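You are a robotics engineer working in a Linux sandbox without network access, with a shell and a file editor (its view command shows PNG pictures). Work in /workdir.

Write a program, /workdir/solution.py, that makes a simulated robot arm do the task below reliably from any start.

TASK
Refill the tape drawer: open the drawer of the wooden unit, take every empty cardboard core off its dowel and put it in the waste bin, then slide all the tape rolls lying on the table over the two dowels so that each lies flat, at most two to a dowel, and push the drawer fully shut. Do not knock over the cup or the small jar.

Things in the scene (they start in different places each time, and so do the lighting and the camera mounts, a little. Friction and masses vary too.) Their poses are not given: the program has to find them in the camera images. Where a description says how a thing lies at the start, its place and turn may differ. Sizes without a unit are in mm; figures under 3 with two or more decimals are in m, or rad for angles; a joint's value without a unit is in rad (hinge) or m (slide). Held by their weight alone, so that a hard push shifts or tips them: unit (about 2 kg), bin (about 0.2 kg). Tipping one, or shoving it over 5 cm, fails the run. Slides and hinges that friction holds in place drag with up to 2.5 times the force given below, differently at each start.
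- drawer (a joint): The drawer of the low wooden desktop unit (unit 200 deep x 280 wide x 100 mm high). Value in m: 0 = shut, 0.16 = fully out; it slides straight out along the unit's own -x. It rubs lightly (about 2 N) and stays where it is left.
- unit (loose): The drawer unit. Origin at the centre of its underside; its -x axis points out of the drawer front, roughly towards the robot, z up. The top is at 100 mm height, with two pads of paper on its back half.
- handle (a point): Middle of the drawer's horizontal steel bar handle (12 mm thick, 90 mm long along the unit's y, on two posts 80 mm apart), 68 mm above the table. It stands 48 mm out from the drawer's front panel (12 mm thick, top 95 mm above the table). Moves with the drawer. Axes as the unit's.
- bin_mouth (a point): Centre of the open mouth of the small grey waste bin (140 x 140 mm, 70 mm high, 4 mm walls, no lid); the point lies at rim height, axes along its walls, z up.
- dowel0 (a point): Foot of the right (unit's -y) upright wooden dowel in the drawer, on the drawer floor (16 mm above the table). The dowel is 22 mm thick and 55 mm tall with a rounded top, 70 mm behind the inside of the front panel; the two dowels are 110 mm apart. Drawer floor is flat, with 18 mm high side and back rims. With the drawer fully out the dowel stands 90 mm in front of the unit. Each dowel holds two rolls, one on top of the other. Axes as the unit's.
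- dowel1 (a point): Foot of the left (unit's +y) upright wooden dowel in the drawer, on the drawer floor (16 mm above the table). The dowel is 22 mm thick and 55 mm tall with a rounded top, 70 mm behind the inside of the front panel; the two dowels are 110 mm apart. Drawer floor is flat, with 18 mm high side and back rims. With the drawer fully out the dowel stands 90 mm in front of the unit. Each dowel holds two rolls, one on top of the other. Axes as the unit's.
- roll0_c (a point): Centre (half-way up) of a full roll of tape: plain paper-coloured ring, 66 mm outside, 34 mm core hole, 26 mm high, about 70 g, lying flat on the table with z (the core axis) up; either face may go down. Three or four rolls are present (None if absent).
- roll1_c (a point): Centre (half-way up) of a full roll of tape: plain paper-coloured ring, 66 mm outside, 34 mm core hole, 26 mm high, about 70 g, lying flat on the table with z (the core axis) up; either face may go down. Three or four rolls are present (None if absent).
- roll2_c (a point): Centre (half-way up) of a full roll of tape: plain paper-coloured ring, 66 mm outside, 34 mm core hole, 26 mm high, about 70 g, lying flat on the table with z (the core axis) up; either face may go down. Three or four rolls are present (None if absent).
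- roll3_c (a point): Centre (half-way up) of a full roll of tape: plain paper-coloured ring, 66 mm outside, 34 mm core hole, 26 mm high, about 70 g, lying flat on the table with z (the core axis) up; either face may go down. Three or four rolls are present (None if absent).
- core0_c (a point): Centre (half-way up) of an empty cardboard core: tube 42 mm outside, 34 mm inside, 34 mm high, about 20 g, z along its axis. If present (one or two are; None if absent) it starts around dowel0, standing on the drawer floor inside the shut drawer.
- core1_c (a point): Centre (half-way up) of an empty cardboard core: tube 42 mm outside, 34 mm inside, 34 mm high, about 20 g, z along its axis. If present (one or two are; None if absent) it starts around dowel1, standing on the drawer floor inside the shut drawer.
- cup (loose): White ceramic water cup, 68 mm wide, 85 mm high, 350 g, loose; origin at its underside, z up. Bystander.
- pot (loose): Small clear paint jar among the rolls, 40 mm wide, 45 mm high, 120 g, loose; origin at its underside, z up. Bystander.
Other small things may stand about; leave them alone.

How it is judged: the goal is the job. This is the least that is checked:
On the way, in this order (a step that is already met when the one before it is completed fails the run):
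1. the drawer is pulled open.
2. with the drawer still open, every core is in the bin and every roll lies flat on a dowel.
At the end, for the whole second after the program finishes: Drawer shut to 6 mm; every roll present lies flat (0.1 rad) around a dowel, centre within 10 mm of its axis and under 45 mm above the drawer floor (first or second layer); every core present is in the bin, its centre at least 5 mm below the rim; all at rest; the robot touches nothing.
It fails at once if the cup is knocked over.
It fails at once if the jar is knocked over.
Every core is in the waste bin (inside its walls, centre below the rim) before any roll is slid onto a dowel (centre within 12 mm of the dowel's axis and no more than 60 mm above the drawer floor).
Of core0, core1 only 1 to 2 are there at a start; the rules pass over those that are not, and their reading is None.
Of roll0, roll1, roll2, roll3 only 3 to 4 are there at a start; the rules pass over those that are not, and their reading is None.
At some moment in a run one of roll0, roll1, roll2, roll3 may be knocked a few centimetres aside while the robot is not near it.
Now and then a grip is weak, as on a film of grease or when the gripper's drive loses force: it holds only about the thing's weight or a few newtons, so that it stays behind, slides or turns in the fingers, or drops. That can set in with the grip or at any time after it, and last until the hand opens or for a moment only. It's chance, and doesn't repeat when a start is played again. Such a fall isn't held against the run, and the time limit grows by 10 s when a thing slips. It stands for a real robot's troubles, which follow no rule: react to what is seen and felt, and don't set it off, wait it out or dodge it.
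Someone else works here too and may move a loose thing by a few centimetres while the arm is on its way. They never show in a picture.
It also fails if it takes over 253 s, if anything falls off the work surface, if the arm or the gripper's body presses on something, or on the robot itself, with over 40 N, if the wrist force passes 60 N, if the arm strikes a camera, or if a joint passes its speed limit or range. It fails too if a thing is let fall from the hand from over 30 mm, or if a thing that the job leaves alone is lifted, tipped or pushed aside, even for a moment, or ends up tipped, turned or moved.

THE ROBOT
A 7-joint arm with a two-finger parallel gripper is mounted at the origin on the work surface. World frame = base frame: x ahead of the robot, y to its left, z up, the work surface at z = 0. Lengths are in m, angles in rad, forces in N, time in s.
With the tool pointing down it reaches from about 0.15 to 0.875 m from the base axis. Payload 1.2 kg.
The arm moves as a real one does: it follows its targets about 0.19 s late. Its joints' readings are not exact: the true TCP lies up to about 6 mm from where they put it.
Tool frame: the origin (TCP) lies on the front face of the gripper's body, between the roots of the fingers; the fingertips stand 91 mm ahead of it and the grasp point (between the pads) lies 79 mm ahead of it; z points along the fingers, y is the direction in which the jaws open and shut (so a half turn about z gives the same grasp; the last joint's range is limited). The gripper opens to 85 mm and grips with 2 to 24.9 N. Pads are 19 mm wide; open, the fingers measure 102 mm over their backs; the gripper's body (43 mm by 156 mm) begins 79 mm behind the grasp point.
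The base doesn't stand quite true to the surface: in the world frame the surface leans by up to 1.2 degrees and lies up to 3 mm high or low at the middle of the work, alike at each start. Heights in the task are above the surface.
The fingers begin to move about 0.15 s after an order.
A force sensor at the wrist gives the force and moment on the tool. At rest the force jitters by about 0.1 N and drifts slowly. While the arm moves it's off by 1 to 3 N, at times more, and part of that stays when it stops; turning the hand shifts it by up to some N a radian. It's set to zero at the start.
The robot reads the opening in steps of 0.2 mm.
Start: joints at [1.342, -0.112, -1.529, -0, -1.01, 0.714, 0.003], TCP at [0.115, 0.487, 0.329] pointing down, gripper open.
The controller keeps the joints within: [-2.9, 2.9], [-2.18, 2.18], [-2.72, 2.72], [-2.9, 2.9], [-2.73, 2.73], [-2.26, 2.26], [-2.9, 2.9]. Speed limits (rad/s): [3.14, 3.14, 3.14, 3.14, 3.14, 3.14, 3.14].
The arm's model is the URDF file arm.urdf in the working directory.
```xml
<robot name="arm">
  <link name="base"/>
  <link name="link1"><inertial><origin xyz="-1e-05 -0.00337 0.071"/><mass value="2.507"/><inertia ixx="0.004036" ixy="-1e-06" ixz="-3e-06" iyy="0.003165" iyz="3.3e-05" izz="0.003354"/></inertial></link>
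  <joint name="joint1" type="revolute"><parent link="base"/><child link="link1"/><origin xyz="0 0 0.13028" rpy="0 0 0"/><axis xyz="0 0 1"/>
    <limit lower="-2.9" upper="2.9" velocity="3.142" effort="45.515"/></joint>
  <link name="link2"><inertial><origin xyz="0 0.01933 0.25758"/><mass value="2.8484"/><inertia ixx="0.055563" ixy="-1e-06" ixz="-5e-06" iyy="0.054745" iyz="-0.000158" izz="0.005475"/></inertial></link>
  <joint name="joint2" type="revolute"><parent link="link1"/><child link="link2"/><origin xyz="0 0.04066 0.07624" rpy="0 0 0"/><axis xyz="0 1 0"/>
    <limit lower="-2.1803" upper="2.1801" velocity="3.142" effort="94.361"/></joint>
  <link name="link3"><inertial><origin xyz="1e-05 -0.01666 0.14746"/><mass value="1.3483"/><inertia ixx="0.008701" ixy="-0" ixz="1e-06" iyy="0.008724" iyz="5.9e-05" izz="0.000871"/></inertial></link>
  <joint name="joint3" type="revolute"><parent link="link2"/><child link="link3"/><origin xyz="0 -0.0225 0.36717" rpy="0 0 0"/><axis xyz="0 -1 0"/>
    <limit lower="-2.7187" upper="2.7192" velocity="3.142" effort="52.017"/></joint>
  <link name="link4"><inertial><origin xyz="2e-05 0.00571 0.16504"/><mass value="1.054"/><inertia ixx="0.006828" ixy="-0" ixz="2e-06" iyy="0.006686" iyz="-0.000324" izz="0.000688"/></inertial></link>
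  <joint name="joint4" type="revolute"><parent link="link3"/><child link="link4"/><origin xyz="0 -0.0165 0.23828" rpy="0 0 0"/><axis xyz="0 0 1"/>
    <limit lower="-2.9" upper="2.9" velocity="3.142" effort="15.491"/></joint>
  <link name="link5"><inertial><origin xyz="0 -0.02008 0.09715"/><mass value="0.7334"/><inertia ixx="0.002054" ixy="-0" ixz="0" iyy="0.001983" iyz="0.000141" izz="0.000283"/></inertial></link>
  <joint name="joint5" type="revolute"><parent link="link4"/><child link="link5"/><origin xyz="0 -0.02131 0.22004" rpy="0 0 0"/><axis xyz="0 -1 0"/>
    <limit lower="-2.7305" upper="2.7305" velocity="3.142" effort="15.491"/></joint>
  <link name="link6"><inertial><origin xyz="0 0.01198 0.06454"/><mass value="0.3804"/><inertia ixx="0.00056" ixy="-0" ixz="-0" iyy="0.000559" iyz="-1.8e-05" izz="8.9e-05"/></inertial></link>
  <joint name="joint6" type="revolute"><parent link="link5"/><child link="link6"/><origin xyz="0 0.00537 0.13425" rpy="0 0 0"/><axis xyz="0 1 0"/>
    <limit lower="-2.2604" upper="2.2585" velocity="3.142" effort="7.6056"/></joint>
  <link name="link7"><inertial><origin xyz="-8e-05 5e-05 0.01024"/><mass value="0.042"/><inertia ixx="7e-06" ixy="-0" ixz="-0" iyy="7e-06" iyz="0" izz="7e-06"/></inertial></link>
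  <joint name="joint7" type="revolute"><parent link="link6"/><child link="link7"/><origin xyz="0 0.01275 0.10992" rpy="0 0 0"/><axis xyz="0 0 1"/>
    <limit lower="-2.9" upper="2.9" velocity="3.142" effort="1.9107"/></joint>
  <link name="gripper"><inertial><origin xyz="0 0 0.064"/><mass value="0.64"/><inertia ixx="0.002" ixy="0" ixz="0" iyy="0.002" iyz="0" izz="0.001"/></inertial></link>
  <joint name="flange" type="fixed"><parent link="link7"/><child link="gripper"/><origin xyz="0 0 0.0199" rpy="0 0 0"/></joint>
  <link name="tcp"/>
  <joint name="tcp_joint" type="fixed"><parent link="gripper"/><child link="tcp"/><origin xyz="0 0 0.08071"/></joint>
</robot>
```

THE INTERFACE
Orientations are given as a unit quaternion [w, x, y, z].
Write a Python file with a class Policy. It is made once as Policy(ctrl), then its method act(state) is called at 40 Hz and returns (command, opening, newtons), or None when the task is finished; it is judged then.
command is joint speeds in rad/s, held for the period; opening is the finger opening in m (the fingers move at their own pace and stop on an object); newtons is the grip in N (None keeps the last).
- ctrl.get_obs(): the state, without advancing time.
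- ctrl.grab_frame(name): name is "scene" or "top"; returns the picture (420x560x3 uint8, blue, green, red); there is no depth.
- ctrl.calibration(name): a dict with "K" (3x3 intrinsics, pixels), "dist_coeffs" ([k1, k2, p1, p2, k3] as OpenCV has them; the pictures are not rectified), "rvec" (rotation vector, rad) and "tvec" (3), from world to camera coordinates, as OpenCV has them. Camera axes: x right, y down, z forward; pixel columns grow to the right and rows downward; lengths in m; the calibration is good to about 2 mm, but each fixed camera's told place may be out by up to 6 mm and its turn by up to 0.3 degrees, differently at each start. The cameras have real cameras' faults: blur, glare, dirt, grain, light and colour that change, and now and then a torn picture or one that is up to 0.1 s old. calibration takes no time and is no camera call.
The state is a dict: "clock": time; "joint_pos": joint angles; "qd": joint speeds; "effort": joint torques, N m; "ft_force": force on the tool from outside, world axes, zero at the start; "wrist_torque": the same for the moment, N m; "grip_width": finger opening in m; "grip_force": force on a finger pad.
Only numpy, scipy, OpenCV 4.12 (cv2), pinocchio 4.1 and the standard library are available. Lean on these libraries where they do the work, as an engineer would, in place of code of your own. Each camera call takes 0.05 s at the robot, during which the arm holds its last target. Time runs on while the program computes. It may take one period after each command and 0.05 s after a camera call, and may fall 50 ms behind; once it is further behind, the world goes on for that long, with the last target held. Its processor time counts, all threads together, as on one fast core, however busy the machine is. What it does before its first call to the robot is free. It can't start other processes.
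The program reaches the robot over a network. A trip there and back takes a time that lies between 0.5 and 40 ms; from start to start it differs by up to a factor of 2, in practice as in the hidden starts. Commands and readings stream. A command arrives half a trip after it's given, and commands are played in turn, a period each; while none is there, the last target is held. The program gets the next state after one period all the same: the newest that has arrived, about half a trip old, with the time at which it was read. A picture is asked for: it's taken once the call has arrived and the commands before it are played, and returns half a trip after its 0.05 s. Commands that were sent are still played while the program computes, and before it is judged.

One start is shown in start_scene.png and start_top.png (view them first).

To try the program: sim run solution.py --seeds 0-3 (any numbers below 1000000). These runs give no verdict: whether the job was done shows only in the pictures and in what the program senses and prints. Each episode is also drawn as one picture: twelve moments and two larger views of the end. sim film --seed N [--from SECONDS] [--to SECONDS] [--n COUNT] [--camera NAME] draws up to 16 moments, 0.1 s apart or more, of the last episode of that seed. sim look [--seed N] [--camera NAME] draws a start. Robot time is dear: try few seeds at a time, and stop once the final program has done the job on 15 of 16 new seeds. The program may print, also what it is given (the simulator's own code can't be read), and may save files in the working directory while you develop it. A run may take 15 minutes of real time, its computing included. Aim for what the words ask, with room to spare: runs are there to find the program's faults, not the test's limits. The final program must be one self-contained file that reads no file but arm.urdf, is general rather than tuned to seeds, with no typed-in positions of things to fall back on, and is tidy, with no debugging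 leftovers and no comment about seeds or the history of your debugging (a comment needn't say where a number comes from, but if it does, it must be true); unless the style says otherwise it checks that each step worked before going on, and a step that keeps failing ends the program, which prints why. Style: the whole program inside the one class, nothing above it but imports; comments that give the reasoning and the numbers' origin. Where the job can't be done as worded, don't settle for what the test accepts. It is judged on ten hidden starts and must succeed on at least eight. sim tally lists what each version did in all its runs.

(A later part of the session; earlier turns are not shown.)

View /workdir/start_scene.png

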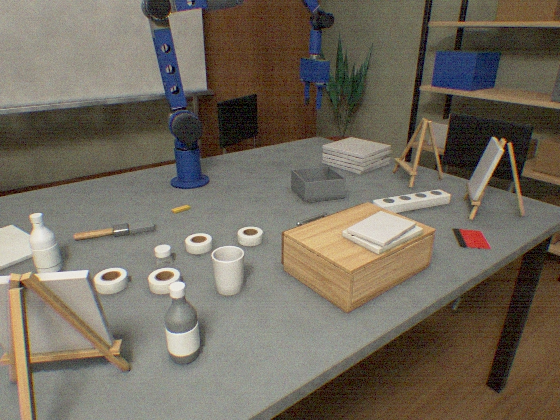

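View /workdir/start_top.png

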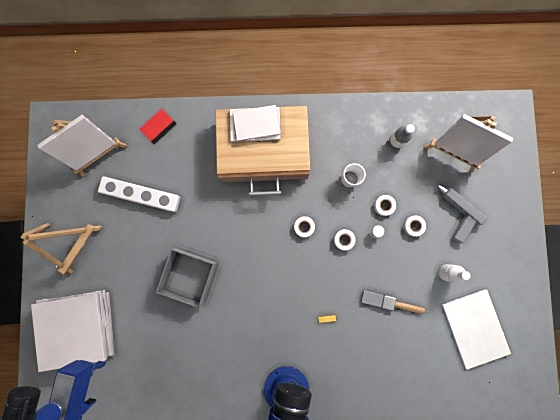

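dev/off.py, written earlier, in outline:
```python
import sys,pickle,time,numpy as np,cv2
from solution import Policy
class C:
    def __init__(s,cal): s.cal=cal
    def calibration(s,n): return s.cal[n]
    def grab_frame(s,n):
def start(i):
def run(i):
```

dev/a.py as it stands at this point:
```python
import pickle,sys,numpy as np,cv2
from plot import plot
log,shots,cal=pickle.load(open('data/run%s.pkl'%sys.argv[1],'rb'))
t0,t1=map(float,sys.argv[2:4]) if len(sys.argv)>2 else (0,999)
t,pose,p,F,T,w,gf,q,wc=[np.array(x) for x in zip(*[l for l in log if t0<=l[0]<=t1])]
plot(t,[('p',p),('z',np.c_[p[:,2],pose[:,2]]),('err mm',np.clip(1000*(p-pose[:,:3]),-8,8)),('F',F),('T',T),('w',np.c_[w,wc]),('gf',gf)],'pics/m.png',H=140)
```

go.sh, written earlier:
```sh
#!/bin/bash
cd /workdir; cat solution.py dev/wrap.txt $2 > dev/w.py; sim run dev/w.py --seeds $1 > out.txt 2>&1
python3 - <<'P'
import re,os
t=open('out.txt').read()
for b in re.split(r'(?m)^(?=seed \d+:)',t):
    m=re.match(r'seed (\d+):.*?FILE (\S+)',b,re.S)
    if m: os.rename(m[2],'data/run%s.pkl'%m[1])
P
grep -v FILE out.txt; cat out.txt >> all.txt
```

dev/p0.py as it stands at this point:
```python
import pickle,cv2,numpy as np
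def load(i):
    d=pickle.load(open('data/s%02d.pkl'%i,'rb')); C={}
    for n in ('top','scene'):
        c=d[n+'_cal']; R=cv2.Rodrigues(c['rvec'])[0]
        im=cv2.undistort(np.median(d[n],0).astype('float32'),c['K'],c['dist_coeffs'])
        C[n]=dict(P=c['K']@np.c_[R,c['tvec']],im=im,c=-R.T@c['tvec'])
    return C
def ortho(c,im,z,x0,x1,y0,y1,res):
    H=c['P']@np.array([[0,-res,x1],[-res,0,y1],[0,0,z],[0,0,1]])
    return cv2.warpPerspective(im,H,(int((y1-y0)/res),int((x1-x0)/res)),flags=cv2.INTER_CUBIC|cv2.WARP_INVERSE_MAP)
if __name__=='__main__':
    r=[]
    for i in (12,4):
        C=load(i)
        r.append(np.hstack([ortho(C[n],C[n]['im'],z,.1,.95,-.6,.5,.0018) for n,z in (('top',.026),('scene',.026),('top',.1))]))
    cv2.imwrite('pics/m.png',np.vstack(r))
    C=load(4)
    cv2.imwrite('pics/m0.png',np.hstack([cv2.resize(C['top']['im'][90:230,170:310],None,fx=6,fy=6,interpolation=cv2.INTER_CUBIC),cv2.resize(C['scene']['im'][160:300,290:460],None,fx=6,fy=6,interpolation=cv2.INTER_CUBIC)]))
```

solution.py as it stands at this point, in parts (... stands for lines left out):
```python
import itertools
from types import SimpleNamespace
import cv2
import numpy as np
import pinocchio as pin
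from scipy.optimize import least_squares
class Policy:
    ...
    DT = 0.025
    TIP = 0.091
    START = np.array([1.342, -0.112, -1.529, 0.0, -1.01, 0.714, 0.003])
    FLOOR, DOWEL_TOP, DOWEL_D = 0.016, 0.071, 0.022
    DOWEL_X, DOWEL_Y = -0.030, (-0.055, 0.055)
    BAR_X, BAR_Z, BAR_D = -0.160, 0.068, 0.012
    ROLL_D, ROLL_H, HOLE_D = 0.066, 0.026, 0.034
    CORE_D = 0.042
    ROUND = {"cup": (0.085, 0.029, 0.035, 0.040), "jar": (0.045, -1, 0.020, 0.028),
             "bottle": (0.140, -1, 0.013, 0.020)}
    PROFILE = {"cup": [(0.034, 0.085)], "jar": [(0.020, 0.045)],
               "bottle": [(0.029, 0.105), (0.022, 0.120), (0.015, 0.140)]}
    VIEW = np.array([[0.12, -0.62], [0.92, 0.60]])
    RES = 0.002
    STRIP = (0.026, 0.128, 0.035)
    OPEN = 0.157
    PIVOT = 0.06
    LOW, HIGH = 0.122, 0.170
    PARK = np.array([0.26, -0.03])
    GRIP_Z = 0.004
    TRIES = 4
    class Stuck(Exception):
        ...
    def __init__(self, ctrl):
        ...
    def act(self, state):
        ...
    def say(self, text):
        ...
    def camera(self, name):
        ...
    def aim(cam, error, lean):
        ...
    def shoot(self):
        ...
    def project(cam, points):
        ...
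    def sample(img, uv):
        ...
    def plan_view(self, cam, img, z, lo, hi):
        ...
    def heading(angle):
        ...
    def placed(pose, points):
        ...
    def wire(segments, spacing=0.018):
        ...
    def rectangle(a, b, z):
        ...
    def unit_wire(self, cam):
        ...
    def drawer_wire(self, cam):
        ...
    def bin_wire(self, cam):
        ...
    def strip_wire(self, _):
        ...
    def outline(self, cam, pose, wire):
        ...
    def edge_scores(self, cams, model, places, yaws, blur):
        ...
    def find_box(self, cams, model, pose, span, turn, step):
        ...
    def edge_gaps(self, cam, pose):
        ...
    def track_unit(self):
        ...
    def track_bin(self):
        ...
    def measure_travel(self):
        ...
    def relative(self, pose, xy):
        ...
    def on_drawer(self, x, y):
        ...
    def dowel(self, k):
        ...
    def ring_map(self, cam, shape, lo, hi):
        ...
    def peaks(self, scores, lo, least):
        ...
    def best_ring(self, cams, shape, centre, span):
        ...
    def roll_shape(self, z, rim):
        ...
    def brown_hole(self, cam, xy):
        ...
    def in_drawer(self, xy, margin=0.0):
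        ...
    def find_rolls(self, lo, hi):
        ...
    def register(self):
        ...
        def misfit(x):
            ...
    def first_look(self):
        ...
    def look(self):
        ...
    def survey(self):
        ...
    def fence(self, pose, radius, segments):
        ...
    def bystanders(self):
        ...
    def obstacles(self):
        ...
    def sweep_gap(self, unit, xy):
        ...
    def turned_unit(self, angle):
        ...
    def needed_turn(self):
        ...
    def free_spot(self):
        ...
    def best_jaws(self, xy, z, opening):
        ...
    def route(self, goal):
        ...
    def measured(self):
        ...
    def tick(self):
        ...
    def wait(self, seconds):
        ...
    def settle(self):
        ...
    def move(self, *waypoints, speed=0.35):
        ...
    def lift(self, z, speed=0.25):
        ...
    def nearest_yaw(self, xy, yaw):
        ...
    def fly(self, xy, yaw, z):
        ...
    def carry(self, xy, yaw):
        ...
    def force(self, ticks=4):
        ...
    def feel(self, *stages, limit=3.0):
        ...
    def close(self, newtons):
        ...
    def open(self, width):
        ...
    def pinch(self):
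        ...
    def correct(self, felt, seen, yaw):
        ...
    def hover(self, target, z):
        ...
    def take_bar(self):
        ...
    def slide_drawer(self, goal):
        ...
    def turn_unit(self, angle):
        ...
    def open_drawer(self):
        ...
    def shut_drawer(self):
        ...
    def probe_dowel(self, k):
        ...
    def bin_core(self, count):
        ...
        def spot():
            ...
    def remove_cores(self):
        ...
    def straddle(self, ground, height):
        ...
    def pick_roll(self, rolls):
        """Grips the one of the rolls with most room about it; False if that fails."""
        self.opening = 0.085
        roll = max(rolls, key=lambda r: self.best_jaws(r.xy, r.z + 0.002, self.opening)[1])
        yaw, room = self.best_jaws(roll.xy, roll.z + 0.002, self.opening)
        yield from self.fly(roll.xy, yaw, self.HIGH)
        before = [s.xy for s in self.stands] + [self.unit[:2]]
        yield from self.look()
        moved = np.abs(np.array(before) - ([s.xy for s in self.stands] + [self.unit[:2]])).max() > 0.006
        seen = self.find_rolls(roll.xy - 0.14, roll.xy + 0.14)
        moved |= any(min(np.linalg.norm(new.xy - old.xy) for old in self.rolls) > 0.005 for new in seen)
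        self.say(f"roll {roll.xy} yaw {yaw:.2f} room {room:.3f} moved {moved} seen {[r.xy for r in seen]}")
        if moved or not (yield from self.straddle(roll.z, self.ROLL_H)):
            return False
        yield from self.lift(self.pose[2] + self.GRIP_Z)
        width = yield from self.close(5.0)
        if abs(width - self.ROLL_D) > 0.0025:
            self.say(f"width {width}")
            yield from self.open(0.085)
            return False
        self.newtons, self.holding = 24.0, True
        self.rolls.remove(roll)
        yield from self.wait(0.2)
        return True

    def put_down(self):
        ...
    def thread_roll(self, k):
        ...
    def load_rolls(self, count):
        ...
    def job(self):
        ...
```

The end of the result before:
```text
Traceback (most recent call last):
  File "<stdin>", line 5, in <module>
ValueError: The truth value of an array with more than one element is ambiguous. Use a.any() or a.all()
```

```bash
cd /workdir; sed -i 's/        self.rolls.remove(roll)/        self.rolls = [r for r in self.rolls if r is not roll]/' solution.py
python3 - <<'E'
import sys; sys.path.insert(0,'dev')
from off import *
for i in range(24):
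    p=start(i); a=p.needed_turn(); w=[r for r in p.rolls if p.sweep_gap(p.turned_unit(a), r.xy)<.039]
    if w: p.pose[:2]=w[0].xy; p.rolls=[r for r in p.rolls if r is not w[0]]
    print(i,p.strips,a,[r.xy for r in w],p.free_spot() if w else '')
E
time dev/go.sh 0,5,11,12
```

```text
0 [array([ 0.62 ,  0.461, -0.277])] 0.0 [array([ 0.574, -0.034])] [ 0.515 -0.12 ]
1 [array([ 0.617,  0.462, -0.273])] 0.0 [] 
2 [array([ 0.62 ,  0.463, -0.275])] 0.0 [] 
3 [array([ 0.618,  0.46 , -0.266])] 0.0 [array([ 0.523, -0.147])] [ 0.395 -0.18 ]
4 [array([ 0.618,  0.458, -0.275])] 0.0 [] 
5 [array([ 0.619,  0.46 , -0.278])] 0.2 [] 
6 [array([ 0.615,  0.457, -0.275])] 0.0 [] 
7 [array([ 0.617,  0.46 , -0.261])] 0.0 [] 
8 [array([ 0.623,  0.454, -0.277])] 0.0 [] 
9 [] 0.0 [] 
10 [array([ 0.619,  0.463, -0.279])] 0.0 [] 
11 [array([ 0.611,  0.45 , -0.265])] 0.0 [] 
12 [array([ 0.621,  0.457, -0.274])] 0.0 [] 
13 [array([ 0.618,  0.462, -0.271])] 0.09 [] 
14 [array([ 0.613,  0.46 , -0.273])] 0.0 [] 
15 [array([ 0.618,  0.458, -0.266])] 0.0 [] 
16 [array([ 0.617,  0.452, -0.266])] 0.0 [] 
17 [array([ 0.616,  0.462, -0.261])] 0.2 [array([ 0.518, -0.092])] [ 0.38  -0.135]
18 [array([ 0.622,  0.458, -0.276])] 0.0 [] 
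19 [array([ 0.615,  0.462, -0.26 ])] 0.0 [array([ 0.553, -0.084])] [ 0.44  -0.135]
20 [array([ 0.618,  0.456, -0.265])] 0.0 [] 
21 [array([ 0.618,  0.466, -0.273])] 0.0 [] 
22 [array([ 0.616,  0.462, -0.273])] 0.0 [array([ 0.487, -0.1  ])] [ 0.38 -0.18]
23 [array([ 0.62 ,  0.461, -0.271])] 0.0 [array([ 0.491, -0.006])] [ 0.41 -0.09]
seed 0: ran (137.77 s, 1.89 s of it while the program computed)
  peaks (forces smoothed over 0.04 s; joint_speed as a share of its limit): {'wrist_N': 9.31, 'joint_speed': 0.54}; upsets: ['roll0 knocked at 44.5 s']
  printed:
    [  0.0 s] 4 rolls on the table
    [  0.0 s] moving a roll out of the drawer's way
    [  4.3 s] roll [ 0.5736 -0.0336] yaw 0.91 room 0.024 moved False seen [array([ 0.5738, -0.034 ])]
    [  6.5 s] touch True [ 0.5735 -0.0336  0.0014]
    [ 15.4 s] drawer is -1 mm open, unit [ 0.7811  0.0696 -0.1008] moved [ 0.0002 -0.    ]
    [ 28.6 s] drawer is 160 mm open, unit [ 0.781   0.0698 -0.0998] moved [0.0001 0.0001]
    [ 28.6 s]   offset [ 4.2 -0.4  0. ]
    [ 40.8 s] core from dowel 0 is in the bin
    [ 53.7 s] core from dowel 1 is in the bin
    [ 59.8 s]   offset [ 3.9 -3.   0. ]
    [ 59.8 s] dowel 1 is bare
    [ 65.8 s] roll [ 0.3388 -0.1669] yaw 2.93 room 0.093 moved False seen [array([ 0.4751, -0.2776]), array([ 0.3389, -0.1662])]
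    [ 67.9 s] touch True [ 0.3387 -0.1668  0.0027]
    [ 76.0 s] try 0 0 z 0.0177 seat 0.020 F [ 0.6464 -1.4991  3.9299]
    [ 76.3 s] roll is on dowel 1
    [ 81.7 s] roll [ 0.4752 -0.2777] yaw 0.35 room 0.067 moved False seen [array([ 0.4751, -0.2775]), array([ 0.6093, -0.2012])]
    [ 83.7 s] touch True [ 0.4751 -0.2775  0.0037]
    [ 91.3 s] try 0 0 z 0.0172 seat 0.020 F [ 1.1824 -1.2621  3.6847]
    [ 91.6 s] roll is on dowel 0
    [ 96.7 s] roll [ 0.5177 -0.1199] yaw 0.28 room 0.058 moved False seen [array([ 0.5179, -0.1203]), array([ 0.6092, -0.2015])]
    [ 98.9 s] touch True [ 0.5176 -0.1199  0.002 ]
    [105.8 s] try 0 0 z 0.0420 seat 0.046 F [ 0.7202 -1.0754  4.0997]
    [106.1 s] roll is on dowel 1
    [111.5 s] roll [ 0.6094 -0.2012] yaw 2.79 room 0.047 moved False seen [array([ 0.6092, -0.2015])]
    [113.6 s] touch True [ 0.6093 -0.2011  0.0035]
    [120.2 s] try 0 0 z 0.0429 seat 0.046 F [ 0.5504 -1.3955  3.6419]
    [120.5 s] roll is on dowel 0
    [136.4 s] drawer is -0.7 mm from shut, unit [ 0.7819  0.0695 -0.0999]
    [136.4 s] done
seed 5: ran (120.87 s, 2.0 s of it while the program computed)
  peaks (forces smoothed over 0.04 s; joint_speed as a share of its limit): {'wrist_N': 8.89, 'joint_speed': 0.56}; upsets: ['roll2 knocked at 52.2 s']
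  printed:
    [  0.0 s] 3 rolls on the table
    [  6.9 s] turning the unit by 0.20 rad, so that the drawer clears what stands in its way
    [ 13.2 s] drawer is 1 mm open, unit [0.7645 0.2146 0.1542] moved [ 0.0016 -0.0117]
    [ 18.3 s] turning the unit by 0.06 rad, so that the drawer clears what stands in its way
    [ 23.4 s] drawer is 1 mm open, unit [0.7661 0.2119 0.2175] moved [ 0.0032 -0.0144]
    [ 36.9 s] drawer is 159 mm open, unit [0.7657 0.2119 0.2158] moved [ 0.0028 -0.0144]
    [ 36.9 s]   offset [3.2 0.7 0. ]
    [ 49.4 s] core from dowel 0 is in the bin
    [ 54.9 s]   offset [ 3.4 -0.2  0. ]
    [ 54.9 s] dowel 1 is bare
    [ 60.8 s] roll [ 0.6317 -0.1   ] yaw 3.07 room 0.065 moved False seen [array([ 0.6317, -0.1001])]
    [ 62.9 s] touch True [ 0.6316 -0.1001  0.0023]
    [ 70.6 s] try 0 0 z 0.0185 seat 0.020 F [ 0.0164 -0.4982  3.7974]
    [ 70.9 s] roll is on dowel 1
    [ 76.5 s] roll [ 0.4255 -0.2783] yaw 0.21 room 0.054 moved False seen [array([ 0.4255, -0.2783]), array([ 0.5262, -0.1884])]
    [ 78.6 s] touch True [ 0.4254 -0.2782  0.0036]
    [ 85.2 s] try 0 0 z 0.0716 seat 0.020 F [-0.0491 -0.5826  4.4803]
    [ 88.1 s] try 6 0 z 0.0171 seat 0.020 F [-0.6812 -0.589   5.1061]
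    [ 88.4 s] roll is on dowel 0
    [ 93.8 s] roll [ 0.5262 -0.1886] yaw 0.49 room 0.055 moved False seen [array([ 0.5264, -0.1877])]
    [ 95.9 s] touch True [ 0.5261 -0.1884  0.0028]
    [103.3 s] try 0 0 z 0.0411 seat 0.046 F [-0.1832 -0.2487  3.081 ]
    [103.6 s] roll is on dowel 1
    [119.4 s] drawer is -1.7 mm from shut, unit [0.7666 0.212  0.2162]
    [119.4 s] done
seed 11: ran (109.18 s, 1.48 s of it while the program computed)
  peaks (forces smoothed over 0.04 s; joint_speed as a share of its limit): {'wrist_N': 7.01, 'joint_speed': 0.48}; upsets: ['roll3 knocked at 21.6 s']
  printed:
    [  0.0 s] 3 rolls on the table
    [ 14.8 s] drawer is 157 mm open, unit [ 0.6417  0.0979 -0.0892] moved [-0.0016  0.0001]
    [ 14.8 s]   offset [ 6.  -0.5  0. ]
    [ 27.3 s] core from dowel 0 is in the bin
    [ 39.1 s] core from dowel 1 is in the bin
    [ 44.8 s]   offset [6.2 2.6 0. ]
    [ 44.8 s] dowel 1 is bare
    [ 50.0 s] roll [ 0.3998 -0.21  ] yaw 1.95 room 0.082 moved False seen [array([ 0.3998, -0.21  ]), array([ 0.5369, -0.2958])]
    [ 52.0 s] touch True [ 0.3997 -0.21    0.0037]
    [ 59.5 s] try 0 0 z 0.0175 seat 0.020 F [-0.8394 -0.0555  3.9464]
    [ 59.8 s] roll is on dowel 1
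    [ 65.0 s] roll [ 0.5373 -0.2964] yaw 2.23 room 0.074 moved False seen [array([ 0.5368, -0.2957])]
    [ 67.0 s] touch True [ 0.5373 -0.2963  0.0047]
    [ 74.9 s] try 0 0 z 0.0171 seat 0.020 F [-1.3925 -0.0074  4.86  ]
    [ 75.2 s] roll is on dowel 0
    [ 80.2 s] roll [ 0.6369 -0.1248] yaw 0.28 room 0.031 moved False seen []
    [ 82.3 s] touch True [ 0.6368 -0.1246  0.0023]
    [ 88.5 s] try 0 0 z 0.0688 seat 0.046 F [-1.3579 -0.1579  3.4018]
    [ 90.0 s] try 6 0 z 0.0683 seat 0.046 F [-0.8232  0.5383  3.4998]
    [ 92.4 s] try -6 0 z 0.0432 seat 0.046 F [-3.5304  0.4911  3.513 ]
    [ 92.7 s] roll is on dowel 1
    [107.8 s] drawer is -1.1 mm from shut, unit [ 0.6425  0.0976 -0.0832]
    [107.8 s] done
seed 12: ran (95.62 s, 1.94 s of it while the program computed)
  peaks (forces smoothed over 0.04 s; joint_speed as a share of its limit): {'wrist_N': 7.04, 'joint_speed': 0.47}; upsets: ['roll0 knocked at 14.1 s']
  printed:
    [  0.0 s] 3 rolls on the table
    [ 15.2 s] drawer is 158 mm open, unit [ 0.6964  0.0855 -0.0657] moved [-0.0006  0.0001]
    [ 15.2 s]   offset [ 2.2 -0.1  0. ]
    [ 20.7 s]   offset [ 2.1 -2.1  0. ]
    [ 20.7 s] dowel 0 is bare
    [ 32.6 s] core from dowel 1 is in the bin
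    [ 38.4 s] roll [ 0.5354 -0.3803] yaw 0.49 room 0.041 moved False seen [array([ 0.6082, -0.2425]), array([ 0.5353, -0.3803])]
    [ 40.4 s] touch True [ 0.5353 -0.3801  0.0051]
    [ 49.1 s] try 0 0 z 0.0156 seat 0.020 F [0.0634 0.7477 3.8812]
    [ 49.4 s] roll is on dowel 1
    [ 54.6 s] roll [ 0.3444 -0.3894] yaw 0.77 room 0.037 moved False seen [array([ 0.3444, -0.3892])]
    [ 56.6 s] touch True [ 0.3443 -0.3893  0.0055]
    [ 64.8 s] try 0 0 z 0.0176 seat 0.020 F [-0.2057  0.0658  3.4342]
    [ 65.1 s] roll is on dowel 0
    [ 70.3 s] roll [ 0.6082 -0.2425] yaw 1.47 room 0.009 moved False seen [array([ 0.6066, -0.2426])]
    [ 72.4 s] touch True [ 0.6082 -0.2423  0.0042]
    [ 79.2 s] try 0 0 z 0.0418 seat 0.046 F [-0.1477  0.189   5.1863]
    [ 79.5 s] roll is on dowel 1
    [ 94.3 s] drawer is -0.9 mm from shut, unit [ 0.6969  0.0854 -0.0656]
    [ 94.3 s] done
seed 0 drawn, picture: /workdir/pics/film_35_0.png
seed 5 drawn, picture: /workdir/pics/film_35_5.png
seed 11 drawn, picture: /workdir/pics/film_35_11.png
seed 12 drawn, picture: /workdir/pics/film_35_12.png
4 run

real	5m15.571s
user	0m0.087s
sys	0m0.020s
```

```bash
cd /workdir; cat > dev/ends.py <<'E'
import sys,glob,cv2,numpy as np
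ims=[]
for s in sys.argv[1:]:
    f=max(glob.glob('pics/film_*_%s.png'%s),key=lambda f:int(f.split('_')[1])); im=cv2.imread(f)[675:,:600][90:400,40:560].copy(); cv2.putText(im,s,(5,20),0,.7,(0,0,255),2); ims.append(im)
ims+=[ims[0]*0]*(-len(ims)%4)
cv2.imwrite('pics/m1.png',np.vstack([np.hstack(ims[i:i+4]) for i in range(0,len(ims),4)]))
E
python3 dev/ends.py 0 5 11 12
cat > dev/dr.py <<'E'
from off import *
rows=[]
for i in map(int,sys.argv[1:]):
    p,log,shots=run(i); r=[]; seen=[]
    for s in shots[1:]:
        p.state=s['st']
        if np.linalg.norm(p.measured()[:2]-p.PARK)>.03 or s['travel']<.1 and s['unit'] is None: continue
        goto(p,s); p.measure_travel()
        if p.travel<.1: continue
        out=[]
        for k in range(2):
            d=p.dowel(k)
            a,sa=p.best_ring([p.top],p.roll_shape(.016+.026*max(0,p.stack[k]-1),.038),d,.012)
            b,sb=p.best_ring([p.scene],p.roll_shape(.042,.033),d,.012)
            out.append('n=%d top %.2f %s scene2 %.2f'%(p.stack[k],sa,(p.relative(np.r_[d,p.unit[2]],a)*1e3).round(1),sb))
        print(i,'%.0f'%s['st']['clock'],*out,sep=' | ')
        c=p.on_drawer(-.03,0); u=p.project(p.scene,np.r_[c,.06]).astype(int); v=p.project(p.top,np.r_[c,.06]).astype(int)
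        r.append(np.vstack([cv2.resize(im[y-h:y+h,x-60:x+60].astype('uint8'),None,fx=2.4,fy=2.4,interpolation=2) for im,(x,y),h in ((p.top.img,v,35),(p.scene.img,u,28))]))
    rows.append(np.hstack((r+[r[0]*0]*6)[:6]))
cv2.imwrite('pics/m0.png',np.vstack(rows))
E
python3 dev/dr.py 0 5 11 12; python3 dev/a.py 11 3 16
```

View /workdir/pics/m1.png

View /workdir/pics/m0.png

View /workdir/pics/m.png

```text
0 | 28 | n=0 top 0.16 [ -9.  -11.2] scene2 0.08 | n=0 top 0.20 [-10.3 -11.8] scene2 0.15
0 | 63 | n=0 top 0.27 [ -2.6 -10.8] scene2 0.07 | n=0 top 0.30 [ -3.1 -10.5] scene2 0.18
0 | 79 | n=0 top 0.28 [ -2.8 -10.8] scene2 0.09 | n=1 top 0.78 [-3.5  1.2] scene2 0.24
0 | 94 | n=1 top 0.77 [5.6 0.2] scene2 0.13 | n=1 top 0.77 [-3.4  1.1] scene2 0.22
0 | 109 | n=1 top 0.77 [ 5.8 -0.3] scene2 0.14 | n=2 top 0.77 [4. 1.] scene2 0.84
0 | 123 | n=2 top 0.82 [-1.4  0.3] scene2 0.82 | n=2 top 0.76 [4.5 1.2] scene2 0.83
5 | 36 | n=0 top 0.07 [-13.4  -8.2] scene2 0.20 | n=0 top 0.31 [ -0.7 -10.9] scene2 0.19
5 | 58 | n=0 top 0.21 [ -0.7 -10.4] scene2 0.27 | n=0 top 0.31 [ -0.8 -10.9] scene2 0.19
5 | 74 | n=0 top 0.22 [ -0.9 -10.4] scene2 0.17 | n=1 top 0.58 [-4.8 -0.8] scene2 0.30
5 | 91 | n=1 top 0.54 [-2.6  1.2] scene2 0.15 | n=1 top 0.58 [-4.6 -0.7] scene2 0.31
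5 | 106 | n=1 top 0.58 [-2.3  1.1] scene2 0.14 | n=2 top 0.58 [5.9 0.6] scene2 0.85
11 | 14 | n=0 top 0.08 [11.1 -9.2] scene2 0.27 | n=0 top 0.10 [11.1 -9.4] scene2 0.18
11 | 48 | n=0 top 0.29 [11.3 -9.6] scene2 0.32 | n=0 top 0.25 [ -6.7 -11.2] scene2 0.22
11 | 62 | n=0 top 0.26 [11.8 -9.5] scene2 0.35 | n=1 top 0.71 [-0.1 -2.4] scene2 0.21
11 | 78 | n=1 top 0.63 [-2.3  0.6] scene2 0.34 | n=1 top 0.72 [ 0.9 -2.1] scene2 0.18
11 | 95 | n=1 top 0.70 [0.7 0.4] scene2 0.32 | n=2 top 0.77 [ 4.3 -0.8] scene2 0.72
12 | 15 | n=0 top 0.30 [-4.9  8.9] scene2 0.16 | n=0 top 0.12 [ -9.9 -11.8] scene2 0.02
12 | 35 | n=0 top 0.30 [-4.9  8.9] scene2 0.16 | n=0 top 0.24 [-4.7  9. ] scene2 0.02
12 | 52 | n=0 top 0.30 [-5.   8.9] scene2 0.16 | n=1 top 0.71 [ 6.  -3.3] scene2 0.03
12 | 68 | n=1 top 0.68 [5.1 0.7] scene2 0.15 | n=1 top 0.71 [ 5.9 -3.4] scene2 0.03
12 | 82 | n=1 top 0.68 [5.1 0.7] scene2 0.15 | n=2 top 0.71 [ 1.8 -0.5] scene2 0.88
```

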